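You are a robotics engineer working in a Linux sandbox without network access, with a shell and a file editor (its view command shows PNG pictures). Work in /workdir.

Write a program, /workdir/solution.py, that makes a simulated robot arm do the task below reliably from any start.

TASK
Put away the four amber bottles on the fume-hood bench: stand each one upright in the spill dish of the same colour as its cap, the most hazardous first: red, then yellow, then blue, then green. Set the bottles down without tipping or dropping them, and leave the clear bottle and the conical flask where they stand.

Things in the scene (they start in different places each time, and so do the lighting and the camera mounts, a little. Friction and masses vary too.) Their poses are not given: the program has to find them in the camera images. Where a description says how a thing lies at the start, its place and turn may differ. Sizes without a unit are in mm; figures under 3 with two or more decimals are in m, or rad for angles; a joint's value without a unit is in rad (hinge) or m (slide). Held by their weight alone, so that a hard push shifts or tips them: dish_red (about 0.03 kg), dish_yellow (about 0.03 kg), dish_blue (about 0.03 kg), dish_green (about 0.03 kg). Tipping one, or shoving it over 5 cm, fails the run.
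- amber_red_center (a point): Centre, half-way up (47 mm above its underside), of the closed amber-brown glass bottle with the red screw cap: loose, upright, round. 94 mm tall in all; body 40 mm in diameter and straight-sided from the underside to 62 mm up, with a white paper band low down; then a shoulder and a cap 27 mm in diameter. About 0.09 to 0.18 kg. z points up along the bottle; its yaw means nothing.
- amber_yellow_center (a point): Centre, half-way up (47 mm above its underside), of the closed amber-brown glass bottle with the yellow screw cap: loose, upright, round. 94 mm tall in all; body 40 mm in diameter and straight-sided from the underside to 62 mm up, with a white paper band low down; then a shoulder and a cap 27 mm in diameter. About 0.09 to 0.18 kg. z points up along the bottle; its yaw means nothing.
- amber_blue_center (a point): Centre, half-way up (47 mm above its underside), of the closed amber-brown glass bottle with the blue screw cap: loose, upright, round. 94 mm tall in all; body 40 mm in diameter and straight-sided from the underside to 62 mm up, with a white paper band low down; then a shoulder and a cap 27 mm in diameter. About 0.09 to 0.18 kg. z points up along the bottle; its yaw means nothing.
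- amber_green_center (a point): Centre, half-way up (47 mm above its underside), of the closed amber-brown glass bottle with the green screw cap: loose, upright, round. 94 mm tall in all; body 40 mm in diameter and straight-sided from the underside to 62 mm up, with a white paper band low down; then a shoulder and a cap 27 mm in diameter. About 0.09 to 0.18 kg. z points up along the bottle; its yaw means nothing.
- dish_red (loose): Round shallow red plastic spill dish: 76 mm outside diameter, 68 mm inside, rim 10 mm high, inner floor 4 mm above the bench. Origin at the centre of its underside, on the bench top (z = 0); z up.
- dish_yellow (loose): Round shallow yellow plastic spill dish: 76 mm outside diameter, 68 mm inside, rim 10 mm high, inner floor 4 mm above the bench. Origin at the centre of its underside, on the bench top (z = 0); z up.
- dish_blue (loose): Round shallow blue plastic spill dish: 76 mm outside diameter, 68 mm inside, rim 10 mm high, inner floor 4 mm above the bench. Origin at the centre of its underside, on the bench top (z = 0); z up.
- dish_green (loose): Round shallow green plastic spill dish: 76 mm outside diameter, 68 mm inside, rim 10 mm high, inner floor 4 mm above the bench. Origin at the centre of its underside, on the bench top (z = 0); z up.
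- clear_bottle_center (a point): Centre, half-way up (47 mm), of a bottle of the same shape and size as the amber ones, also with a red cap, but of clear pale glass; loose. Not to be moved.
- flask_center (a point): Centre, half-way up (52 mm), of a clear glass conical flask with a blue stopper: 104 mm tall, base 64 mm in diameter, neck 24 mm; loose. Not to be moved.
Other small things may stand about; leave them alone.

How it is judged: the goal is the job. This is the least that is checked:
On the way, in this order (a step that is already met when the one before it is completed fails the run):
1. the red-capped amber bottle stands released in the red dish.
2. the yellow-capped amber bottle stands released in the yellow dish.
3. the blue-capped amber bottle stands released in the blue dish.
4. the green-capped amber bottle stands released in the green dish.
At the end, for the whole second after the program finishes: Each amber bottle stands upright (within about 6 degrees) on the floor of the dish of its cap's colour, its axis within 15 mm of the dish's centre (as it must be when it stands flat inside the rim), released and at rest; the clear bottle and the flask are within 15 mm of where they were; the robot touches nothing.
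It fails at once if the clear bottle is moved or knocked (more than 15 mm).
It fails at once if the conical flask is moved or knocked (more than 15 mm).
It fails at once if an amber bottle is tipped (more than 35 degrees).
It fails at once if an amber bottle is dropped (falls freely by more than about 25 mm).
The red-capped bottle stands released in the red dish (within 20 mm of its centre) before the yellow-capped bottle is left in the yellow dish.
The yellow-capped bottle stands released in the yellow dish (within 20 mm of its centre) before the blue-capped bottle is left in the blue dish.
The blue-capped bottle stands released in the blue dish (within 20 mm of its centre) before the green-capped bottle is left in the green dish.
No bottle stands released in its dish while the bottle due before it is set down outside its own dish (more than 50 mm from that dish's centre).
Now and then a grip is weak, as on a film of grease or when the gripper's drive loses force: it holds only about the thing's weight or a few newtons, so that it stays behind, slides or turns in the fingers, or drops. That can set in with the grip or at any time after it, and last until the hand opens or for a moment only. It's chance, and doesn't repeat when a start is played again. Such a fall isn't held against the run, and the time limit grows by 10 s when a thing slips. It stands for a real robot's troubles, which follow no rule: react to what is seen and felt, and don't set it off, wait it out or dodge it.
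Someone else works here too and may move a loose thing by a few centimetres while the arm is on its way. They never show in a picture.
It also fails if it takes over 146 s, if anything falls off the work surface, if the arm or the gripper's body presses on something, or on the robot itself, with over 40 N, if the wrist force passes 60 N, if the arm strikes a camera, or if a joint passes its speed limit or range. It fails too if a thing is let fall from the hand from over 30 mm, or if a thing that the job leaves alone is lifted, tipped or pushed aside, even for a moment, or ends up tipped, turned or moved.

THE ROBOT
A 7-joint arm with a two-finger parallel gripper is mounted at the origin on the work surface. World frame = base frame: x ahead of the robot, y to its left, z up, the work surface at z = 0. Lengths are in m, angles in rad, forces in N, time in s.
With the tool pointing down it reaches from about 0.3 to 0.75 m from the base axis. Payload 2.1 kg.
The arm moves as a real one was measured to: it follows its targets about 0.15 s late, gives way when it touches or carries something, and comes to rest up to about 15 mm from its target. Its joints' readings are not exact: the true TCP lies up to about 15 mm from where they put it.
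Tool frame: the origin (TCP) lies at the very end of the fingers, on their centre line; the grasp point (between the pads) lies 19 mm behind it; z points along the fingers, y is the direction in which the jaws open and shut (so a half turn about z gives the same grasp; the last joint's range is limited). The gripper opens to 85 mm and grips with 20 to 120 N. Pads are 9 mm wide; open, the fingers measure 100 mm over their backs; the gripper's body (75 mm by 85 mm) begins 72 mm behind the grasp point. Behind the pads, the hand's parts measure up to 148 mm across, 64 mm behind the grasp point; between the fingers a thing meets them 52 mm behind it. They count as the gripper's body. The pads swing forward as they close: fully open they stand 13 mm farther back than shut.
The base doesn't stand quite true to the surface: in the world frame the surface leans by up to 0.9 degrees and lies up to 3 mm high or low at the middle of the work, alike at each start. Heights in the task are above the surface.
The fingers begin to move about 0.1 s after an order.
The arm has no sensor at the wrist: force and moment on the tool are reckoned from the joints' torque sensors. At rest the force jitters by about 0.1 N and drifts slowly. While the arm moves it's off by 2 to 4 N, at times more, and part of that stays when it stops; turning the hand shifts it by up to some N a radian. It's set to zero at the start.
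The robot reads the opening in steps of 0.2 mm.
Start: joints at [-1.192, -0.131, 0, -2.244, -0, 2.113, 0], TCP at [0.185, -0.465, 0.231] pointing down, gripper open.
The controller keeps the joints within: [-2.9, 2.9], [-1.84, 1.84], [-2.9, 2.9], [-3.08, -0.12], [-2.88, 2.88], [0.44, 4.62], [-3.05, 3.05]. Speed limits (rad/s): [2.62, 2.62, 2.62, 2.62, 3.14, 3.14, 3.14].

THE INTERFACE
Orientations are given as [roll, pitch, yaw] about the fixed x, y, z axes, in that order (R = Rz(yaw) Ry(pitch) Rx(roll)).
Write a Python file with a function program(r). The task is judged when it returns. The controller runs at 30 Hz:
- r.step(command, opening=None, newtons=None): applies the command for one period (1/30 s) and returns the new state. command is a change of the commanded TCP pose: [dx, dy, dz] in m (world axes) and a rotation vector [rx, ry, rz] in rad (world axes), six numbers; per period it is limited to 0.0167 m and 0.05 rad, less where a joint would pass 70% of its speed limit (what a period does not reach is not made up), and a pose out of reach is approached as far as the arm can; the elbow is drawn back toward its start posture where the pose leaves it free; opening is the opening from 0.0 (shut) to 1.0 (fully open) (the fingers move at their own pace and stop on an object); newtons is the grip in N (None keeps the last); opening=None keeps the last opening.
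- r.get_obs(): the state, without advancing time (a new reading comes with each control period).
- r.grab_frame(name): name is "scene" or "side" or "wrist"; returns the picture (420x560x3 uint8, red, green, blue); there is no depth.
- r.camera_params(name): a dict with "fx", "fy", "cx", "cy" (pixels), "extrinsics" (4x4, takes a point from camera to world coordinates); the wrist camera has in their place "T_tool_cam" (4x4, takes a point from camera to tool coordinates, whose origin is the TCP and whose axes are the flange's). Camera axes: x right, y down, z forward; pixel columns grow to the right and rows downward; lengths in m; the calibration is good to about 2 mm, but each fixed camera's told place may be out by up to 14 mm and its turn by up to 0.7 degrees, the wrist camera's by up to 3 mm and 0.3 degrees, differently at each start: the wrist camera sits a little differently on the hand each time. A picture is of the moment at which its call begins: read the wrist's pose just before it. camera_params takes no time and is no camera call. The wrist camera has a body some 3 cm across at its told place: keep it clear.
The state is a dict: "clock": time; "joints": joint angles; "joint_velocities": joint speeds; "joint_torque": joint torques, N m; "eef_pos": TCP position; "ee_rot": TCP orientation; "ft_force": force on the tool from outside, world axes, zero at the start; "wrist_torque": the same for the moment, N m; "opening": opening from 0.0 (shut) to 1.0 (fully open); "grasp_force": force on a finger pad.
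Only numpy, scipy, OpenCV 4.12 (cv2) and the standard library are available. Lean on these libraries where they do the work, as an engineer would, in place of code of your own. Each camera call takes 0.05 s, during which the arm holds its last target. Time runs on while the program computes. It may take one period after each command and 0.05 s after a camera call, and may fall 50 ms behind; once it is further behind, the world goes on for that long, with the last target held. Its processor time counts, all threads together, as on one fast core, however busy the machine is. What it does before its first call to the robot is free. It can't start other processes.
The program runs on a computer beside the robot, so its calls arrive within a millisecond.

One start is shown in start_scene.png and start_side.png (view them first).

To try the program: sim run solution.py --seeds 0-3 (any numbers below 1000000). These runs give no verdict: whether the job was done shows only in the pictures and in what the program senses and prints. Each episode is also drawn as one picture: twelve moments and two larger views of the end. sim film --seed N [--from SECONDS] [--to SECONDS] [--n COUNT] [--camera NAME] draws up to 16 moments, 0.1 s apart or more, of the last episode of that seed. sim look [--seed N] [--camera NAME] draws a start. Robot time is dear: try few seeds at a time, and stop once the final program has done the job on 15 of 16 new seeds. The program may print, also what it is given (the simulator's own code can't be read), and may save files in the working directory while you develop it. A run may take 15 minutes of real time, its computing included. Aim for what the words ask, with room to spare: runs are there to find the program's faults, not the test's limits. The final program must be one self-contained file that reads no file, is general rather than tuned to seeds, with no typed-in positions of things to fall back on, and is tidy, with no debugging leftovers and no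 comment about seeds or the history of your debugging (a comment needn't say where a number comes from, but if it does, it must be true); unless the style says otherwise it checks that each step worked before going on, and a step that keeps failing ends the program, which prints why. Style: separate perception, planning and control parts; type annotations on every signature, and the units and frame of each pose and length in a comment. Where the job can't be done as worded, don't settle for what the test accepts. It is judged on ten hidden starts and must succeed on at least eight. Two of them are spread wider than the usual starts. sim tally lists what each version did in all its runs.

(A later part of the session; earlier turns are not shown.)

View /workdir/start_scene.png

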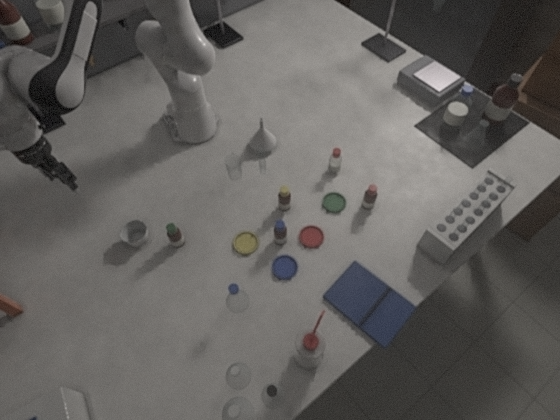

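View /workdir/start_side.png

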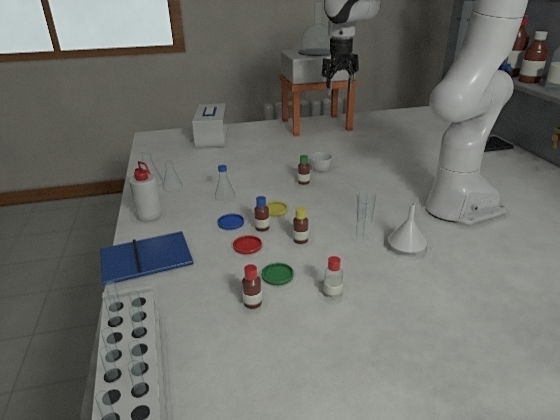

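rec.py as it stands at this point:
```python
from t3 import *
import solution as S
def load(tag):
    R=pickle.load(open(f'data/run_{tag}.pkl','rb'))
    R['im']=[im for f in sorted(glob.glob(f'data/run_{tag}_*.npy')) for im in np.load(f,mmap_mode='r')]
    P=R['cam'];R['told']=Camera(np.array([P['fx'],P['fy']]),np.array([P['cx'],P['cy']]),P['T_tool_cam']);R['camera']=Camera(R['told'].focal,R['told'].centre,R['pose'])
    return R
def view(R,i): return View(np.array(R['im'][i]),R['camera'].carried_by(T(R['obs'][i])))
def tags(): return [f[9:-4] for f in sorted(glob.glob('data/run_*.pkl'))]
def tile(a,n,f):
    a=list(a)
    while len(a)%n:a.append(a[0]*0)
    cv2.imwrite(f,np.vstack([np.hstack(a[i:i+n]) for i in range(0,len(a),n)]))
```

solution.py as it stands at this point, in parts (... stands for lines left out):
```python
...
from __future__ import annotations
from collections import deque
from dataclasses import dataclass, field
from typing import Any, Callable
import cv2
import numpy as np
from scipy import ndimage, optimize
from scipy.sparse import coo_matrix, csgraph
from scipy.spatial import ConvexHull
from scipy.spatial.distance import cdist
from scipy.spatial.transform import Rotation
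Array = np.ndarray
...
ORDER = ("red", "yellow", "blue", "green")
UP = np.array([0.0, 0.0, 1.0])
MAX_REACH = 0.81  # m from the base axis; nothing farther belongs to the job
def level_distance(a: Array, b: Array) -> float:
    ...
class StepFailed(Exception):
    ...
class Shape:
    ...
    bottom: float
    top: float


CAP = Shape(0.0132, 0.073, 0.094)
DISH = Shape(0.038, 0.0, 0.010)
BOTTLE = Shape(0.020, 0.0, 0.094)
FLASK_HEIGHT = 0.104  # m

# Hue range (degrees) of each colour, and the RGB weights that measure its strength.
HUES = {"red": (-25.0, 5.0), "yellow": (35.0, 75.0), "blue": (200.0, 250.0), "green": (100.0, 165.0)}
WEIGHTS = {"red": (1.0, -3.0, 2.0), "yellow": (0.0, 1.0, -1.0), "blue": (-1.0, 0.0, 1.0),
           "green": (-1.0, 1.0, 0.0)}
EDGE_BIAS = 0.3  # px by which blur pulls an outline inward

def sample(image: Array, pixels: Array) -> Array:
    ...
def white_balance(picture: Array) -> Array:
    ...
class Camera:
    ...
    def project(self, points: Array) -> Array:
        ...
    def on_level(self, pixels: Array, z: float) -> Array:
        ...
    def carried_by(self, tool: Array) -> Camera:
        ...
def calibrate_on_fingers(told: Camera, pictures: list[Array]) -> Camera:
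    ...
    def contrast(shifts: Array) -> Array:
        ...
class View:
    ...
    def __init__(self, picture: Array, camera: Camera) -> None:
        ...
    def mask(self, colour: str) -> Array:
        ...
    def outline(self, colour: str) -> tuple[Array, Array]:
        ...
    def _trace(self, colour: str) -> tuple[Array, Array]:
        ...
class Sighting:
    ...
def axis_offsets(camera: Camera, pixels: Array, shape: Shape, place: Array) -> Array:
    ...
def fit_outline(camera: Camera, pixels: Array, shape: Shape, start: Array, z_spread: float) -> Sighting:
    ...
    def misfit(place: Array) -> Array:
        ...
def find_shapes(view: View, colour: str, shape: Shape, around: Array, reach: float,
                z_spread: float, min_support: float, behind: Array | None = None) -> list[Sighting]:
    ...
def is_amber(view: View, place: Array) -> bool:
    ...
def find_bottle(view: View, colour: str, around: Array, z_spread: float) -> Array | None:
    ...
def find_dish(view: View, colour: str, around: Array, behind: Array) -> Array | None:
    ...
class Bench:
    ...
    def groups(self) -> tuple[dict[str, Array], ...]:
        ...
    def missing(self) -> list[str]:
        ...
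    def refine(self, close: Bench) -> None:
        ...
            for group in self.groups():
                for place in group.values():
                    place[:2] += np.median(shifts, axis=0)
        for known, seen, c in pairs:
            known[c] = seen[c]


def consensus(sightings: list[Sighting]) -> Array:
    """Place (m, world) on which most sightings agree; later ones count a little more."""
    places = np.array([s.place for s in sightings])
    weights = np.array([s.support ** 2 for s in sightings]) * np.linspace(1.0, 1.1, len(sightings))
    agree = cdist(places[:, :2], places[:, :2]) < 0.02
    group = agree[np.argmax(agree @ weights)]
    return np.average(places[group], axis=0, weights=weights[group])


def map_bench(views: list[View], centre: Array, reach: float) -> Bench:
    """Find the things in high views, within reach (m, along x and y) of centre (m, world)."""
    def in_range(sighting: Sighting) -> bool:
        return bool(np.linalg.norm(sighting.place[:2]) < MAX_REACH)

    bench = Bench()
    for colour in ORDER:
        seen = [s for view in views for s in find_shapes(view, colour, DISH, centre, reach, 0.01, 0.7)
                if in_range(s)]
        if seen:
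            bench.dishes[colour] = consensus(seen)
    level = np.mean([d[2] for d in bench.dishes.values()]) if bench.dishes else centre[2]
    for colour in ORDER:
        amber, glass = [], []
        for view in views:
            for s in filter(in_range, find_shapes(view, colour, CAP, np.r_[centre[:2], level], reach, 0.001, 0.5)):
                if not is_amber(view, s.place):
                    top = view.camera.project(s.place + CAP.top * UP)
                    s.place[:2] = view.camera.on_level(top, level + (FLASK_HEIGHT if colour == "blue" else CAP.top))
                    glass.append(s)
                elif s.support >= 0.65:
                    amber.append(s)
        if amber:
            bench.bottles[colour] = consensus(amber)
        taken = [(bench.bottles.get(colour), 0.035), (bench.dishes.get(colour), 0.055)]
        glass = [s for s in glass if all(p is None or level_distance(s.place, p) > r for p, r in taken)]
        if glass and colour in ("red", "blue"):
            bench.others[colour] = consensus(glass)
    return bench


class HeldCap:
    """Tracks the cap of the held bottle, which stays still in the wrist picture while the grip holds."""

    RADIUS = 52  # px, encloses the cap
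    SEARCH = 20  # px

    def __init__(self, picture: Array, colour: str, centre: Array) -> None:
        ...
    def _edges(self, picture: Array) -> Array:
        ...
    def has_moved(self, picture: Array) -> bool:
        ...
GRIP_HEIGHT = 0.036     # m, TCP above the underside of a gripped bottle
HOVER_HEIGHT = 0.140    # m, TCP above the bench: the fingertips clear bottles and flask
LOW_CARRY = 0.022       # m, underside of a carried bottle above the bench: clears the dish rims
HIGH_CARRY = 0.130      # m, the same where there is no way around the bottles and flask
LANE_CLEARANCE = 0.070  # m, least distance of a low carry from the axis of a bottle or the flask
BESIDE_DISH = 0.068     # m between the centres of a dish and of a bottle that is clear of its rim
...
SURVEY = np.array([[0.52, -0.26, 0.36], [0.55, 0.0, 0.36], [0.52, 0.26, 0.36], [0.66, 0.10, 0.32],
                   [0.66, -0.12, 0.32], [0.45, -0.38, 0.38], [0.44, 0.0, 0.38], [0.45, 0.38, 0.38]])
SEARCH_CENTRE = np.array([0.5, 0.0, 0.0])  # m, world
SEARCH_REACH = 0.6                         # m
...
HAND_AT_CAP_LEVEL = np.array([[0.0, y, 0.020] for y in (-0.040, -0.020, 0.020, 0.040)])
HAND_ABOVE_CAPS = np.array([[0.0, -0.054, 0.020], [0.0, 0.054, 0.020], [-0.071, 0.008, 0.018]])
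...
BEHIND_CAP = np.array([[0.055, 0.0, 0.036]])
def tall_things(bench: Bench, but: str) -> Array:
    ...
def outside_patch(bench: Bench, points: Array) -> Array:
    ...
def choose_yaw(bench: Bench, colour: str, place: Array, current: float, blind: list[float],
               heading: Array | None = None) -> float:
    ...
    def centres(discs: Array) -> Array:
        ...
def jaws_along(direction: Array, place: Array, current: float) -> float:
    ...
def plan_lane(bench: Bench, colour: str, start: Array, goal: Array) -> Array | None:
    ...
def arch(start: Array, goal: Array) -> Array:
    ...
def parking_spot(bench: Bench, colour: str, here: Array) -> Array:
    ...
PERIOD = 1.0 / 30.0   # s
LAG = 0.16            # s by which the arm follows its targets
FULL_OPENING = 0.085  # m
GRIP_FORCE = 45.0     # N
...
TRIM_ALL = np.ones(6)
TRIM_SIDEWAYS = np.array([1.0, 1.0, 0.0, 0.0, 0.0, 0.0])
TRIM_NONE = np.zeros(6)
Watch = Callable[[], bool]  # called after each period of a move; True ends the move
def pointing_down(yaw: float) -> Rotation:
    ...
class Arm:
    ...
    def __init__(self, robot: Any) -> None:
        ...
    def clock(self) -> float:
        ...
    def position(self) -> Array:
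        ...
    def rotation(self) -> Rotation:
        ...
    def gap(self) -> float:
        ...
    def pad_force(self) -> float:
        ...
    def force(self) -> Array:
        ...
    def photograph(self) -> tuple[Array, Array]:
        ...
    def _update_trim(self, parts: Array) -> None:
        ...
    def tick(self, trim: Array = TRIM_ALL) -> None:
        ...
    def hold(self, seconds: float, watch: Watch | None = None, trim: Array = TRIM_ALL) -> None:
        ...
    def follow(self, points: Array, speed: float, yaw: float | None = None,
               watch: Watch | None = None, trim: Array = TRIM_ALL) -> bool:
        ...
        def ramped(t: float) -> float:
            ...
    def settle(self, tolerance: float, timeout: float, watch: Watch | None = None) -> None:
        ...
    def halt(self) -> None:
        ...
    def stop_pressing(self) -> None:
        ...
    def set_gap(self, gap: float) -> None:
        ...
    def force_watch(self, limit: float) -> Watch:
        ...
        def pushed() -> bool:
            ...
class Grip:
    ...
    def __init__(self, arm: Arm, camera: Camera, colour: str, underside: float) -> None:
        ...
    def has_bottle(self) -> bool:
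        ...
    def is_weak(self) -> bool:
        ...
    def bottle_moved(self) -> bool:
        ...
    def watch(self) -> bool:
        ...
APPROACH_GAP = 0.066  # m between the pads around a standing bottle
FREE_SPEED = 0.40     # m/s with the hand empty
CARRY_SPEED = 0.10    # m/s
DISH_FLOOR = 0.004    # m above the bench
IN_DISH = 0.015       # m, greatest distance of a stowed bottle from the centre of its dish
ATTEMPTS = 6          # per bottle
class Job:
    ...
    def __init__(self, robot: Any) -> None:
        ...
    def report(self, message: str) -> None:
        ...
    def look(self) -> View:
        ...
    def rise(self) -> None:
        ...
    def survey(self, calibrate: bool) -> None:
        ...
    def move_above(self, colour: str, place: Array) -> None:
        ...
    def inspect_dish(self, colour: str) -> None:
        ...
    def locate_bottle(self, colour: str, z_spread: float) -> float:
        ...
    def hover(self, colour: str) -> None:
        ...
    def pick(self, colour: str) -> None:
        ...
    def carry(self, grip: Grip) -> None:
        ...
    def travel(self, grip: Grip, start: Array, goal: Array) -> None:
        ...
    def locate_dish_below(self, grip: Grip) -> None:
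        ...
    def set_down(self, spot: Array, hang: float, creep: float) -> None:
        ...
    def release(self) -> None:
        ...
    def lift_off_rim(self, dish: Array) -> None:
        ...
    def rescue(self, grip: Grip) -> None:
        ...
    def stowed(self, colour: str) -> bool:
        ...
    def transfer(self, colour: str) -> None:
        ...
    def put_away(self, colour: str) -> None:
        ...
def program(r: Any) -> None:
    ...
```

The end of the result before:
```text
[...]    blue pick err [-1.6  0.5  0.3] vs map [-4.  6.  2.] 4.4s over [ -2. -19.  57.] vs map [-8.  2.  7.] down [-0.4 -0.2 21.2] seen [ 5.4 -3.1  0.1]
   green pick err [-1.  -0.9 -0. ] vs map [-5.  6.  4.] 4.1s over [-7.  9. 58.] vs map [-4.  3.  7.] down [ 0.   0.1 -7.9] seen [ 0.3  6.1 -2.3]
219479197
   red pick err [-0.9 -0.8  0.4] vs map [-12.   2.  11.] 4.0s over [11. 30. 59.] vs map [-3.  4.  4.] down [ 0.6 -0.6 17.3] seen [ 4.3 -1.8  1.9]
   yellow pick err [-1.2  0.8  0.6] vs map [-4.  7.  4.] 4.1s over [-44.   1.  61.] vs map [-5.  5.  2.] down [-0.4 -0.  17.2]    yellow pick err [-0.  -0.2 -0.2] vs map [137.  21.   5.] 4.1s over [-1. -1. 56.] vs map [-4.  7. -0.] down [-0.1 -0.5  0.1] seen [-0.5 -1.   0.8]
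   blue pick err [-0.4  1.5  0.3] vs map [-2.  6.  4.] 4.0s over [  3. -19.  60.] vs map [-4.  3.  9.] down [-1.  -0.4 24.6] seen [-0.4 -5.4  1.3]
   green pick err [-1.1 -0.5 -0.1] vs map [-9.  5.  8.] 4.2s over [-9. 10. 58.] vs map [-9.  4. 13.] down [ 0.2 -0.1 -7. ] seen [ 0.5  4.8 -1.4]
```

```bash
cd /workdir; mv old/run_* data/; cat > t9.py <<'E'
from rec import *
Vs=[];seen=set()
for tag in tags():
  R=load(tag); sv=[e for e in R['ev'] if e[0]=='survey'][0]; b,d,o=sv[5]
  key=tuple(np.round(b['green'][:2]/.03))
  if key in seen: continue
  seen.add(key); Vs.append(([view(R,i) for i in range(3)],o['blue'],b['blue'],d['blue']))
print(len(Vs))
for sh in [CAP]+[Shape(r,bt,.104) for r in (.0125,.0132,.014) for bt in (.088,.092,.096)]:
  tp=[];fp=[];sp=[]
  for vs,f,bb,dd in Vs:
    P=[]
    for v in vs:
      for s in find_shapes(v,'blue',sh,np.r_[.5,0,f[2]],.6,.001,.4):
        if level_distance(s.place,f)<.025: tp.append(s.support);P.append(s.place[:2])
        elif level_distance(s.place,bb)>.035 and level_distance(s.place,dd)>.055 and np.linalg.norm(s.place[:2])<.81: fp.append(round(s.support,2))
    if len(P)>1: sp.append(np.ptp(P,axis=0).max())
  print(sh,len(tp),np.percentile(tp,[0,10,50]).round(2),np.round(np.mean(sp),4),sorted(fp)[-4:])
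E
python3 t9.py
```

```text
10
Shape(radius=0.0132, bottom=0.073, top=0.094) 21 [0.42 0.54 0.62] 0.0047 [0.5, 0.5, 0.54, 0.62]
Shape(radius=0.0125, bottom=0.088, top=0.104) 21 [0.42 1.   1.  ] 0.0031 [0.54, 0.58, 0.62, 0.67]
Shape(radius=0.0125, bottom=0.092, top=0.104) 21 [0.71 1.   1.  ] 0.0039 [0.62, 0.67, 0.67, 0.71]
Shape(radius=0.0125, bottom=0.096, top=0.104) 23 [0.46 0.72 0.92] 0.0071 [0.62, 0.62, 0.62, 0.67]
Shape(radius=0.0132, bottom=0.088, top=0.104) 20 [0.54 0.58 0.92] 0.0031 [0.54, 0.62, 0.62, 0.62]
Shape(radius=0.0132, bottom=0.092, top=0.104) 22 [0.46 0.88 1.  ] 0.0049 [0.58, 0.58, 0.62, 0.62]
Shape(radius=0.0132, bottom=0.096, top=0.104) 22 [0.62 0.79 1.  ] 0.0058 [0.62, 0.62, 0.67, 0.67]
Shape(radius=0.014, bottom=0.088, top=0.104) 20 [0.54 0.54 0.58] 0.0042 [0.54, 0.54, 0.58, 0.62]
Shape(radius=0.014, bottom=0.092, top=0.104) 22 [0.46 0.55 0.88] 0.0052 [0.54, 0.54, 0.58, 0.62]
Shape(radius=0.014, bottom=0.096, top=0.104) 22 [0.62 0.83 1.  ] 0.0064 [0.54, 0.54, 0.58, 0.62]
```

```bash
cd /workdir; python3 - <<'E'
s=open('solution.py').read()
def rep(a,b,n=1):
    global s
    assert s.count(a)>=1,a
    s=s.replace(a,b)
def between(a,b,new):
    global s
    i=s.index(a);j=s.index(b,i);s=s[:i]+new+s[j:]
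rep("FLASK_HEIGHT = 0.104  # m\n","STOPPER = Shape(0.0125, 0.090, 0.104)\n")
between("def consensus(","class HeldCap",'''def consensus(sightings: list[Sighting]) -> Array:
    """Place (m, world) on which most of the sightings agree."""
    places = np.array([s.place for s in sightings])
    weights = np.array([s.support ** 2 for s in sightings])
    agree = cdist(places[:, :2], places[:, :2]) < 0.02
    group = agree[np.argmax(agree @ weights)]
    return np.average(places[group], axis=0, weights=weights[group])


def map_bench(views: list[View], centre: Array, reach: float) -> Bench:
    """Find the things in views from above, within reach (m, along x and y) of centre (m, world).

    The dishes' size in the pictures gives the height of the bench, on which the rest is placed.
    """
    def search(colour: str, shape: Shape, z: float, z_spread: float, min_support: float,
               amber: bool | None = None) -> list[Sighting]:
        return [s for view in views
                for s in find_shapes(view, colour, shape, np.r_[centre[:2], z], reach, z_spread, min_support)
                if np.linalg.norm(s.place[:2]) < MAX_REACH and (amber is None or is_amber(view, s.place) == amber)]

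    bench = Bench()
    for colour in ORDER:
        if seen := search(colour, DISH, centre[2], 0.01, 0.7):
            bench.dishes[colour] = consensus(seen)
    level = np.mean([dish[2] for dish in bench.dishes.values()] or centre[2])
    for colour in ORDER:
        if seen := search(colour, CAP, level, 0.001, 0.65, amber=True):
            bench.bottles[colour] = consensus(seen)
    for colour, shape in (("red", CAP), ("blue", STOPPER)):
        taken = [group[colour] for group in (bench.bottles, bench.dishes) if colour in group]
        if seen := [s for s in search(colour, shape, level, 0.001, 0.78, amber=False)
                    if all(level_distance(s.place, place) > 0.045 for place in taken)]:
            bench.others[colour] = consensus(seen)
    return bench


''')
open('solution.py','w').write(s)
E
cat > t10.py <<'E'
from rec import *
for tag in tags():
  R=load(tag); sv=[e for e in R['ev'] if e[0]=='survey'][0]
  b=map_bench([view(R,i) for i in range(3)],SEARCH_CENTRE,.6)
  print(tag,b.missing(),round(1000*max(level_distance(g[c],h[c]) for g,h in zip(b.groups(),sv[5]) for c in g)))
E
python3 t10.py; mv data/run_* old/; cat solution.py; awk 'length>120' solution.py
```

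```text
216586555 [] 3
216623129 [] 4
216684395 [] 6
217213437 [] 1
217231972 [] 1
217239756 [] 2
217315392 [] 4
217437034 [] 5
217458453 [] 4
217936202 [] 7
218076659 [] 4
218343040 [] 5
218379933 [] 4
218751798 [] 1
218796250 [] 0
219357653 [] 1
219479197 [] 0
"""Stand four amber bottles in the spill dishes of their cap colours, most hazardous first.

The wrist camera finds caps and dishes by colour and outline. Each bottle is gripped by
its body, carried just above the bench around the other things, and set down by touch.

Units: m, rad, s, N; picture positions in px (column, row).
Frames: "world" is the base frame as the joint readings give it; "tool" has its origin at
the TCP, z along the fingers and y along the jaws' travel. The place of a thing is the
centre of its underside, in the world frame. Yaw is the heading of tool x in the world frame.
"""
from __future__ import annotations

from collections import deque
from dataclasses import dataclass, field
from typing import Any, Callable

import cv2
import numpy as np
from scipy import ndimage, optimize
from scipy.sparse import coo_matrix, csgraph
from scipy.spatial import ConvexHull
from scipy.spatial.distance import cdist
from scipy.spatial.transform import Rotation

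Array = np.ndarray
cv2.setNumThreads(1)

ORDER = ("red", "yellow", "blue", "green")
UP = np.array([0.0, 0.0, 1.0])
MAX_REACH = 0.81  # m from the base axis; nothing farther belongs to the job


def level_distance(a: Array, b: Array) -> float:
    """Distance (m) in x and y between two points (m, world)."""
    return float(np.linalg.norm(a[:2] - b[:2]))


class StepFailed(Exception):
    """A step did not work; the message says why."""


# ======================================================================================
# Perception
# ======================================================================================

@dataclass(frozen=True)
class Shape:
    """A thing or a part of it as an upright cylinder: radius in m, ends in m above the thing's underside."""
    radius: float
    bottom: float
    top: float


CAP = Shape(0.0132, 0.073, 0.094)
DISH = Shape(0.038, 0.0, 0.010)
BOTTLE = Shape(0.020, 0.0, 0.094)
STOPPER = Shape(0.0125, 0.090, 0.104)

# Hue range (degrees) of each colour, and the RGB weights that measure its strength.
HUES = {"red": (-25.0, 5.0), "yellow": (35.0, 75.0), "blue": (200.0, 250.0), "green": (100.0, 165.0)}
WEIGHTS = {"red": (1.0, -3.0, 2.0), "yellow": (0.0, 1.0, -1.0), "blue": (-1.0, 0.0, 1.0),
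           "green": (-1.0, 1.0, 0.0)}
EDGE_BIAS = 0.3  # px by which blur pulls an outline inward


def sample(image: Array, pixels: Array) -> Array:
    """Interpolated values of a one-channel image at pixels (..., 2) px."""
    return ndimage.map_coordinates(image, [pixels[..., 1], pixels[..., 0]], order=1, mode="nearest")


def white_balance(picture: Array) -> Array:
    """Matrix (3x3) that takes the colour of the bench, seen above the fingers, to (1, 1, 1)."""
    return np.diag(1.0 / (np.median(picture[:240:6, ::6].reshape(-1, 3), axis=0) + 1.0))


@dataclass
class Camera:
    """A pinhole camera: focal lengths and centre in px; pose (4x4, m) from camera to outer frame."""
    focal: Array
    centre: Array
    pose: Array

    def project(self, points: Array) -> Array:
        """Points (..., 3) m in the outer frame to px."""
        local = (points - self.pose[:3, 3]) @ self.pose[:3, :3]
        return local[..., :2] / local[..., 2:] * self.focal + self.centre

    def on_level(self, pixels: Array, z: float) -> Array:
        """Outer-frame xy (m) at which the rays through pixels (..., 2) px reach height z (m)."""
        rays = (pixels - self.centre) / self.focal @ self.pose[:3, :2].T + self.pose[:3, 2]
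        return self.pose[:2, 3] + rays[..., :2] / rays[..., 2:] * (z - self.pose[2, 3])

    def carried_by(self, tool: Array) -> Camera:
        """This tool-frame camera in the world frame, given the tool's pose (4x4, m, world)."""
        return Camera(self.focal, self.centre, tool @ self.pose)


def calibrate_on_fingers(told: Camera, pictures: list[Array]) -> Camera:
    """Shift the told wrist camera (tool frame) until the open fingertips lie where they are seen."""
    grey = np.median([cv2.cvtColor(p, cv2.COLOR_RGB2GRAY) for p in pictures], axis=0)
    # Silhouette of one fully open fingertip (m, tool frame): its end, then the pad's two free edges.
    corners = np.array([[-0.004, 0.048, -0.013], [-0.004, 0.043, -0.013],
                        [0.004, 0.043, -0.013], [0.0045, 0.043, -0.028]])
    points, normals = [], []
    for side in (1.0, -1.0):
        finger = corners * [1.0, side, 1.0]
        for a, b in zip(finger, finger[1:]):
            du, dv = told.project(b) - told.project(a)
            points.append(np.linspace(a, b, 10)[1:-1])
            normals.append(np.tile(side * np.array([dv, -du]) / np.hypot(du, dv), (8, 1)))
    points, normals = np.vstack(points), np.vstack(normals)

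    def contrast(shifts: Array) -> Array:
        pixels = told.project(points - shifts[:, None])
        step = sample(grey, pixels + normals) - sample(grey, pixels - normals)
        return np.sqrt(np.maximum(step, 0.0)).mean(axis=1)

    best = np.zeros(3)
    for span, count in ((0.0042, 15), (0.0006, 7)):
        axis = np.linspace(-span, span, count)
        shifts = best + np.stack(np.meshgrid(axis, axis, axis), axis=-1).reshape(-1, 3)
        best = shifts[np.argmax(contrast(shifts))]
    pose = told.pose.copy()
    pose[:3, 3] += best
    return Camera(told.focal, told.centre, pose)


class View:
    """A wrist picture with its camera (world frame), white-balanced so that the bench is 1."""

    def __init__(self, picture: Array, camera: Camera) -> None:
        self.camera = camera
        balanced = cv2.transform(picture.astype(np.float32), white_balance(picture))
        self.rgb = cv2.GaussianBlur(balanced, (3, 3), 0.7)
        hue, saturation, value = cv2.split(cv2.cvtColor(self.rgb, cv2.COLOR_RGB2HSV))
        self.hue = np.where(hue > 300.0, hue - 360.0, hue)
        self.coloured = saturation * value > 0.03 + 0.05 * value
        self._outlines: dict[str, tuple[Array, Array]] = {}

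    def mask(self, colour: str) -> Array:
        """1 where the picture has this colour, else 0."""
        low, high = HUES[colour]
        raw = (self.coloured & (self.hue > low) & (self.hue <= high)).astype(np.uint8)
        return cv2.morphologyEx(raw, cv2.MORPH_OPEN, np.ones((3, 3), np.uint8))

    def outline(self, colour: str) -> tuple[Array, Array]:
        """Sub-pixel edge points (n, 2) px of this colour's patches, and their outward unit normals."""
        if colour not in self._outlines:
            self._outlines[colour] = self._trace(colour)
        return self._outlines[colour]

    def _trace(self, colour: str) -> tuple[Array, Array]:
        contours, _ = cv2.findContours(self.mask(colour), cv2.RETR_LIST, cv2.CHAIN_APPROX_NONE)
        curves = [c[:, 0].astype(float) for c in contours if len(c) >= 25]
        if not curves:
            return np.empty((0, 2)), np.empty((0, 2))
        points = np.vstack(curves)
        along = np.vstack([ndimage.gaussian_filter1d(c, 3.0, 0, order=1, mode="wrap") for c in curves])
        normals = np.c_[-along[:, 1], along[:, 0]]
        normals /= np.linalg.norm(normals, axis=1, keepdims=True) + 1e-9
        strength = cv2.transform(self.rgb, np.array([WEIGHTS[colour]]))
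        offsets = np.arange(-4.0, 3.1, 0.5)
        profile = sample(strength, points[:, None] + offsets[:, None] * normals[:, None])
        fall = np.maximum(-np.diff(profile, axis=1), 0.0) ** 2 + 1e-12
        shift = fall @ (offsets[1:] - 0.25) / fall.sum(axis=1) + EDGE_BIAS
        inside = ((points > 2) & (points < np.array(self.hue.shape[::-1]) - 3)).all(axis=1)
        return (points + shift[:, None] * normals)[inside], normals[inside]


@dataclass
class Sighting:
    """A cap or dish found in one view."""
    place: Array    # (3,) m, world
    support: float  # share of its outline that was seen


def axis_offsets(camera: Camera, pixels: Array, shape: Shape, place: Array) -> Array:
    """Shortest level vectors (n, 2) m from the axis of a shape at place (m, world) to the pixels' rays."""
    top = camera.on_level(pixels, place[2] + shape.top) - place[:2]
    run = camera.on_level(pixels, place[2] + shape.bottom) - place[:2] - top
    share = np.clip(-(top * run).sum(axis=1) / ((run * run).sum(axis=1) + 1e-12), 0.0, 1.0)
    return top + share[:, None] * run


def fit_outline(camera: Camera, pixels: Array, shape: Shape, start: Array, z_spread: float) -> Sighting:
    """Fit a shape's silhouette to edge pixels (px), from start (m, world) whose z is good to z_spread (m)."""
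    pixel_size = (camera.pose[2, 3] - start[2] - shape.top) / camera.focal[0]

    def misfit(place: Array) -> Array:
        gaps = np.linalg.norm(axis_offsets(camera, pixels, shape, place), axis=1) - shape.radius
        return np.r_[gaps / pixel_size, np.full(16, 0.5 * (place[2] - start[2]) / z_spread)]

    place = optimize.least_squares(misfit, start, loss="cauchy", f_scale=0.7, x_scale=1e-3,
                                   ftol=1e-3, max_nfev=12).x
    offsets = axis_offsets(camera, pixels, shape, place)
    good = offsets[np.abs(np.linalg.norm(offsets, axis=1) - shape.radius) < 1.2 * pixel_size + 0.0003]
    sectors = np.floor(np.arctan2(good[:, 1], good[:, 0]) / (2 * np.pi) * 24) % 24
    return Sighting(place, len(np.unique(sectors)) / 24)


def find_shapes(view: View, colour: str, shape: Shape, around: Array, reach: float,
                z_spread: float, min_support: float, behind: Array | None = None) -> list[Sighting]:
    """Shapes of one colour within reach (m, along x and y) of around (m, world), best first.

    The edge points vote for the centre of the top rim; each peak is then fitted.
    behind is the place (m, world) of a bottle in front, whose own edges are left out.
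    """
    camera, cell, level = view.camera, 0.002, around[2] + shape.top
    pixels, normals = view.outline(colour)
    if behind is not None:
        beside = np.linalg.norm(axis_offsets(camera, pixels, BOTTLE, behind), axis=1) > BOTTLE.radius + 0.001
        pixels, normals = pixels[beside], normals[beside]
    rim = camera.on_level(pixels, level)
    along = camera.on_level(pixels + np.c_[normals[:, 1], -normals[:, 0]], level) - rim
    lengths = np.linalg.norm(along, axis=1)
    outward = np.c_[along[:, 1], -along[:, 0]] / (lengths[:, None] + 1e-12)
    edges = np.arange(-reach, reach + cell, cell)
    votes = np.histogram2d(*(rim - shape.radius * outward - around[:2]).T, bins=[edges, edges],
                           weights=lengths)[0].astype(np.float32)
    blur = 1.0 + shape.radius / 0.04
    votes = cv2.GaussianBlur(votes, (0, 0), blur) * blur ** 2 / shape.radius
    peaks = np.argwhere((votes > 0.3 * min_support) & (votes == cv2.dilate(votes, np.ones((15, 15)))))
    found = []
    for peak in peaks:
        start = np.r_[around[:2] + edges[peak] + cell / 2, around[2]]
        offsets = axis_offsets(camera, pixels, shape, start)
        distance = np.linalg.norm(offsets, axis=1)
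        near = ((np.abs(distance - shape.radius) < 0.006)
                & ((offsets * outward).sum(axis=1) > 0.75 * distance))
        if lengths[near].sum() > 5.0 * shape.radius * min_support and near.sum() >= 20:
            found.append(fit_outline(camera, pixels[near], shape, start, z_spread))
    return sorted((s for s in found if s.support >= min_support), key=lambda s: -s.support)


def is_amber(view: View, place: Array) -> bool:
    """Whether the glass under the cap of a bottle at place (m, world) is amber."""
    towards = view.camera.pose[:2, 3] - place[:2]
    angles = np.arctan2(towards[1], towards[0]) + np.linspace(-1.2, 1.2, 13)
    ring = np.c_[np.cos(angles), np.sin(angles), np.zeros_like(angles)]
    pixels = view.camera.project(np.vstack([place + 0.0185 * ring + z * UP for z in (0.050, 0.056, 0.062)]))
    bare = np.linalg.norm(axis_offsets(view.camera, pixels, CAP, place), axis=1) > CAP.radius + 0.002
    red, green = (sample(view.rgb[..., channel], pixels[bare]) for channel in (0, 1))
    return bool(bare.sum() >= 8 and np.mean(green < 0.95 * red) > 0.6)


def find_bottle(view: View, colour: str, around: Array, z_spread: float) -> Array | None:
    """Place (m, world) of the amber bottle with this cap near around (m, world), if it is in view."""
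    for sighting in find_shapes(view, colour, CAP, around, 0.08, z_spread, 0.5):
        if is_amber(view, sighting.place):
            return sighting.place
    return None


def find_dish(view: View, colour: str, around: Array, behind: Array) -> Array | None:
    """Place (m, world) of this colour's dish near around, seen past a bottle at behind (m, world)."""
    found = find_shapes(view, colour, DISH, around, 0.08, 0.002, 0.4, behind)
    return found[0].place if found else None


@dataclass
class Bench:
    """Places (m, world) of the things on the bench."""
    bottles: dict[str, Array] = field(default_factory=dict)  # by cap colour
    dishes: dict[str, Array] = field(default_factory=dict)   # by colour
    others: dict[str, Array] = field(default_factory=dict)   # clear bottle ("red"), flask ("blue")
    vacated: list[Array] = field(default_factory=list)       # where bottles have stood

    def groups(self) -> tuple[dict[str, Array], ...]:
        """Bottles, dishes and others."""
        return self.bottles, self.dishes, self.others

    def missing(self) -> list[str]:
        """Names of the things that have not been found."""
        return ([f"{c} bottle" for c in ORDER if c not in self.bottles]
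                + [f"{c} dish" for c in ORDER if c not in self.dishes]
                + [n for c, n in (("red", "clear bottle"), ("blue", "flask")) if c not in self.others])

    def refine(self, close: Bench) -> None:
        """Take over the things in a partial map made from close by, and shift the others to match."""
        pairs = [(known, seen, c) for known, seen in zip(self.groups(), close.groups())
                 for c in seen if level_distance(seen[c], known[c]) < 0.06]
        shifts = [seen[c][:2] - known[c][:2] for known, seen, c in pairs
                  if level_distance(seen[c], known[c]) < 0.016]
        if shifts:
            for group in self.groups():
                for place in group.values():
                    place[:2] += np.median(shifts, axis=0)
        for known, seen, c in pairs:
            known[c] = seen[c]


def consensus(sightings: list[Sighting]) -> Array:
    """Place (m, world) on which most of the sightings agree."""
    places = np.array([s.place for s in sightings])
    weights = np.array([s.support ** 2 for s in sightings])
    agree = cdist(places[:, :2], places[:, :2]) < 0.02
    group = agree[np.argmax(agree @ weights)]
    return np.average(places[group], axis=0, weights=weights[group])


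def map_bench(views: list[View], centre: Array, reach: float) -> Bench:
    """Find the things in views from above, within reach (m, along x and y) of centre (m, world).
< truncated lines 320-696 >
...      """Whether the pads press much less than they were told to."""
        return self.arm.pad_force < 0.4 * GRIP_FORCE

    def bottle_moved(self) -> bool:
        """Whether the bottle has slid or turned in the fingers, or left them."""
        return self._cap.has_moved(self.arm.photograph()[0])

    def watch(self) -> bool:
        """A watch that raises StepFailed as soon as the hold gives way."""
        arm = self.arm
        if self.is_weak() or abs(arm.gap - self._gap) > 0.002:
            raise StepFailed(f"the grip went to {arm.pad_force:.0f} N at a gap of {arm.gap * 1000:.0f} mm")
        if arm.clock >= self._next_look:
            if self.bottle_moved():
                raise StepFailed("the bottle moved in the fingers")
            self._next_look = arm.clock + 0.11
        return False


# ======================================================================================
# Task
# ======================================================================================

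APPROACH_GAP = 0.066  # m between the pads around a standing bottle
FREE_SPEED = 0.40     # m/s with the hand empty
CARRY_SPEED = 0.10    # m/s
DISH_FLOOR = 0.004    # m above the bench
IN_DISH = 0.015       # m, greatest distance of a stowed bottle from the centre of its dish
ATTEMPTS = 6          # per bottle


class Job:
    """The sequence of steps, each checked before the next begins."""

    def __init__(self, robot: Any) -> None:
        self.arm = Arm(robot)
        told = robot.camera_params("wrist")
        self.camera = Camera(np.array([told["fx"], told["fy"]]), np.array([told["cx"], told["cy"]]),
                             np.array(told["T_tool_cam"], dtype=float))  # tool frame
        self.bench = Bench()
        self.blind_yaws: list[float] = []  # rad; the present bottle's cap was not found from these

    def report(self, message: str) -> None:
        """Print a line of progress."""
        print(f"{self.arm.clock:6.1f} s  {message}")

    def look(self) -> View:
        """Take a wrist view."""
        picture, tool = self.arm.photograph()
        return View(picture, self.camera.carried_by(tool))

    def rise(self) -> None:
        """Take the open hand straight up until the fingertips clear everything."""
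        arm = self.arm
        if arm.target[2] < HOVER_HEIGHT - 0.02:
            arm.follow(np.r_[arm.target[:2], HOVER_HEIGHT + 0.01], 0.18)
            arm.settle(0.008, 0.5)

    def survey(self, calibrate: bool) -> None:
        """Map the bench from above; with calibrate, also correct the wrist camera's place."""
        arm, shots = self.arm, []
        arm.set_gap(FULL_OPENING)
        arm.follow(np.r_[arm.target[:2], 0.30], FREE_SPEED)
        for count, viewpoint in enumerate(SURVEY, 1):
            arm.follow(viewpoint, FREE_SPEED, yaw=0.0)
            arm.settle(0.012, 0.4)
            shots.append(arm.photograph())
            if count == 3 and calibrate:
                self.camera = calibrate_on_fingers(self.camera, [picture for picture, _ in shots])
            if count in (3, 5, len(SURVEY)):
                views = [View(picture, self.camera.carried_by(tool)) for picture, tool in shots]
                self.bench = map_bench(views, SEARCH_CENTRE, SEARCH_REACH)
                if not self.bench.missing():
                    return
        raise StepFailed("cannot find: " + ", ".join(self.bench.missing()))

    def move_above(self, colour: str, place: Array) -> None:
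        """Bring the open hand over place (m, world), turned for working on the bottle of this colour."""
        arm = self.arm
        arm.set_gap(APPROACH_GAP)
        yaw = choose_yaw(self.bench, colour, place, arm.yaw, self.blind_yaws)
        arm.follow(arch(arm.target, place + HOVER_HEIGHT * UP), FREE_SPEED, yaw)
        arm.settle(0.004, 0.7)

    def inspect_dish(self, colour: str) -> None:
        """Measure a dish, its height above all, and its neighbours from close by."""
        self.move_above(colour, self.bench.dishes[colour])
        close = map_bench([self.look()], self.bench.dishes[colour], 0.3)
        self.bench.refine(close)
        if self.bench.dishes[colour] is not close.dishes.get(colour):
            self.blind_yaws.append(self.arm.yaw)
            raise StepFailed("the dish is not to be seen where it was")

    def locate_bottle(self, colour: str, z_spread: float) -> float:
        """Measure a bottle's place anew, its height known to z_spread (m); returns the change (m)."""
        expected = self.bench.bottles[colour]
        for _ in range(2):
            place = find_bottle(self.look(), colour, expected, z_spread)
            if place is not None:
                self.bench.bottles[colour] = place
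                return level_distance(place, expected)
        self.blind_yaws.append(self.arm.yaw)
        raise StepFailed("the bottle is not to be seen where it was")

    def hover(self, colour: str) -> None:
        """Bring the open hand over a bottle, following it if it has been moved."""
        for _ in range(4):
            self.move_above(colour, self.bench.bottles[colour])
            if self.locate_bottle(colour, 0.003) < 0.010:
                return
        raise StepFailed("the bottle does not stay put")

    def pick(self, colour: str) -> None:
        """From above a bottle: come down around it, correcting the aim by sight, and grip its body."""
        arm, bottles = self.arm, self.bench.bottles
        for height in (0.085, GRIP_HEIGHT):
            pushed = arm.force_watch(10.0)
            if not arm.follow(bottles[colour] + height * UP, 0.12, watch=pushed):
                arm.halt()
                raise StepFailed("the hand met something on its way down")
            arm.settle(0.003, 0.6)
            if self.locate_bottle(colour, 0.01) > 0.010:
                raise StepFailed("the bottle moved as the hand came down")
        for _ in range(3):
            grip = bottles[colour] + GRIP_HEIGHT * UP
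            if level_distance(grip, arm.position) < 0.0015 and abs(grip[2] - arm.position[2]) < 0.004:
                break
            arm.follow(grip, 0.05)
            arm.settle(0.0012, 1.5)
            self.locate_bottle(colour, 0.01)

        arm.set_gap(0.0)
        arm.hold(0.55, trim=TRIM_NONE)
        if abs(arm.gap - 2 * BOTTLE.radius) > 0.005:
            raise StepFailed(f"the fingers closed to {arm.gap * 1000:.0f} mm, not on the bottle's body")

    def carry(self, grip: Grip) -> None:
        """Lift the gripped bottle and bring it over the centre of its dish."""
        arm, dishes = self.arm, self.bench.dishes
        here = arm.target - grip.hang * UP
        arm.follow(arm.target + LOW_CARRY * UP, 0.06, watch=grip.watch)
        arm.hold(0.25, grip.watch)
        for _ in range(4):
            self.travel(grip, here, dishes[grip.colour])
            here = dishes[grip.colour]
            self.locate_dish_below(grip)
            if level_distance(dishes[grip.colour], arm.position) < 0.008:
                return
        raise StepFailed("the dish does not stay put")

    def travel(self, grip: Grip, start: Array, goal: Array) -> None:
        """Carry the bottle from just above start to just above goal (places; m, world).

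        It crosses the dish's rim with a pad ahead and a pad behind, which brace it should it sink.
        """
        arm, watch = self.arm, grip.watch
        yaw = choose_yaw(self.bench, grip.colour, goal, arm.yaw, [])
        lane = plan_lane(self.bench, grip.colour, start, goal)
        if lane is not None:
            path = np.c_[lane, np.linspace(start[2], goal[2], len(lane)) + LOW_CARRY + grip.hang]
            before_rim = np.flatnonzero(np.linalg.norm(lane - goal[:2], axis=1) > BESIDE_DISH)
            if len(before_rim):
                gate = before_rim[-1]
                yaw = choose_yaw(self.bench, grip.colour, goal, arm.yaw, [], goal[:2] - lane[gate])
                arm.follow(path[:gate + 1], CARRY_SPEED, yaw, watch)
                path = path[gate + 1:]
            arm.follow(path, CARRY_SPEED, yaw, watch)
        else:
            self.report(f"{grip.colour}: no free lane, carrying over the top")
            arm.follow(start + (HIGH_CARRY + grip.hang) * UP, CARRY_SPEED, watch=watch)
            arm.hold(LAG, watch)
            arm.follow(goal + (HIGH_CARRY + grip.hang) * UP, 2 * CARRY_SPEED, yaw, watch)
            arm.settle(0.005, 0.6, watch)
            arm.follow(goal + (LOW_CARRY + grip.hang) * UP, CARRY_SPEED, watch=watch)
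        arm.settle(0.004, 0.6, watch)

    def locate_dish_below(self, grip: Grip) -> None:
        """Measure the dish's place anew, turning the hand if the held bottle hides the dish."""
        arm, dishes = self.arm, self.bench.dishes
        bearing = np.arctan2(arm.target[1], arm.target[0])
        turns = sorted(bearing + np.array([-2.1, 0.0, 2.1]), key=lambda yaw: abs(yaw - arm.yaw))
        for yaw in (None, *turns):
            if yaw is not None:
                arm.follow(arm.target, CARRY_SPEED, yaw, grip.watch)
                arm.settle(0.004, 0.6, grip.watch)
            dish = find_dish(self.look(), grip.colour, dishes[grip.colour], arm.position - grip.hang * UP)
            if dish is not None:
                dishes[grip.colour] = dish
                return
        raise StepFailed("the dish is not to be seen where it was")

    def set_down(self, spot: Array, hang: float, creep: float) -> None:
        """Lower the bottle, hang (m) below the TCP, onto spot (m, world); the last creep (m) slowly."""
        arm = self.arm
        pressed = arm.force_watch(8.0)
        near = np.r_[spot[:2], min(arm.target[2], spot[2] + hang + creep)]
        if arm.follow(near, 0.08, watch=pressed):
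            arm.settle(0.003, 0.6, pressed)
            if arm.follow(spot + (hang - 0.010) * UP, 0.02, watch=pressed, trim=TRIM_SIDEWAYS):
                arm.hold(0.25, pressed, TRIM_NONE)
        arm.stop_pressing()

    def release(self) -> None:
        """Open the fingers and withdraw upward."""
        self.arm.set_gap(APPROACH_GAP)
        self.arm.hold(0.45, trim=TRIM_NONE)
        self.rise()

    def lift_off_rim(self, dish: Array) -> None:
        """Take a fresh grip on a bottle that has sunk onto the rim of dish (m, world), and lift it.

        The jaws are first turned across the rim, so that they stand where the bottle would topple.
        """
        arm = self.arm
        outward = arm.target - dish
        arm.follow(arm.target, CARRY_SPEED, jaws_along(outward[:2], arm.target, arm.yaw))
        arm.hold(LAG)
        arm.set_gap(2 * BOTTLE.radius + 0.005)
        arm.hold(0.17, trim=TRIM_NONE)
        arm.set_gap(0.0)
        arm.hold(0.3, trim=TRIM_NONE)
        arm.follow(arm.target + 0.012 * UP, 0.06)
        arm.hold(LAG)

    def rescue(self, grip: Grip) -> None:
        """Stop, and stand a bottle that may still be in the fingers on the nearest free spot."""
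        arm, bench, colour = self.arm, self.bench, grip.colour
        arm.halt()
        arm.hold(0.3)
        dish = min(bench.dishes.values(), key=lambda place: level_distance(place, arm.target))
        floor = min(bench.bottles[colour], bench.dishes[colour], key=lambda p: level_distance(p, arm.target))[2]
        over_rim = abs(level_distance(dish, arm.target) - DISH.radius) < BOTTLE.radius + 0.004
        low = arm.target[2] - grip.hang - floor < LOW_CARRY + DISH.top
        if over_rim and low and grip.has_bottle() and (grip.is_weak() or grip.bottle_moved()):
            self.lift_off_rim(dish)
        if grip.has_bottle():
            seen = find_dish(self.look(), colour, bench.dishes[colour], arm.position - grip.hang * UP)
            if seen is not None:
                bench.dishes[colour] = seen
            spot = parking_spot(bench, colour, arm.target)
            arm.follow(np.r_[spot, arm.target[2]], CARRY_SPEED)
            self.set_down(np.r_[spot, floor], grip.hang, creep=LOW_CARRY)
        bench.bottles[colour] = np.r_[arm.position[:2], floor]

    def stowed(self, colour: str) -> bool:
        """From above a bottle: whether it is seen to stand in its dish."""
        bottle = self.bench.bottles[colour]
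        if level_distance(bottle, self.bench.dishes[colour]) > DISH.radius:
            return False
        dish = find_dish(self.look(), colour, self.bench.dishes[colour], bottle)
        if dish is None:
            self.blind_yaws.append(self.arm.yaw)
            raise StepFailed("the dish is not to be seen under the bottle")
        self.bench.dishes[colour] = dish
        offset = level_distance(bottle, dish)
        self.report(f"{colour}: the bottle stands {offset * 1000:.0f} mm from the centre of its dish")
        return offset < IN_DISH

    def transfer(self, colour: str) -> None:
        """Move a bottle to its dish; if that goes wrong on the way, put it down safely."""
        self.pick(colour)
        self.bench.vacated.append(self.bench.bottles[colour])
        grip = Grip(self.arm, self.camera, colour, self.bench.bottles[colour][2])
        try:
            self.carry(grip)
            floor = self.bench.dishes[colour] + DISH_FLOOR * UP
            self.set_down(floor, grip.hang, creep=0.009)
            self.bench.bottles[colour] = floor
        except StepFailed as trouble:
            self.report(f"{colour}: {trouble}; putting the bottle down")
            self.rescue(grip)
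        self.release()

    def put_away(self, colour: str) -> None:
        """Get one bottle into its dish, trying again after each mishap."""
        self.blind_yaws.clear()
        reason, failures_running, inspected = "", 0, False
        for attempt in range(ATTEMPTS + 1):
            if failures_running == 2:
                self.survey(calibrate=False)
                self.blind_yaws.clear()
                failures_running, inspected = 0, False
            try:
                if not inspected:
                    self.inspect_dish(colour)
                    self.blind_yaws.clear()
                    inspected = True
                self.hover(colour)
                if self.stowed(colour):
                    return
                reason = "the bottle is not in its dish"
                if attempt < ATTEMPTS:
                    self.transfer(colour)
                    failures_running = 0
            except StepFailed as trouble:
                reason, failures_running = str(trouble), failures_running + 1
                self.report(f"{colour}: {reason}")
                self.release()
        raise StepFailed(f"{ATTEMPTS} tries at the {colour} bottle failed; at the last, {reason}")


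def program(r: Any) -> None:
    """Put the four bottles away, or stop and say why not."""
    job = Job(r)
    try:
        job.survey(calibrate=True)
        for colour in ORDER:
            job.put_away(colour)
        job.report("all four bottles are in their dishes")
    except StepFailed as trouble:
        job.report(f"stopped: {trouble}")
```

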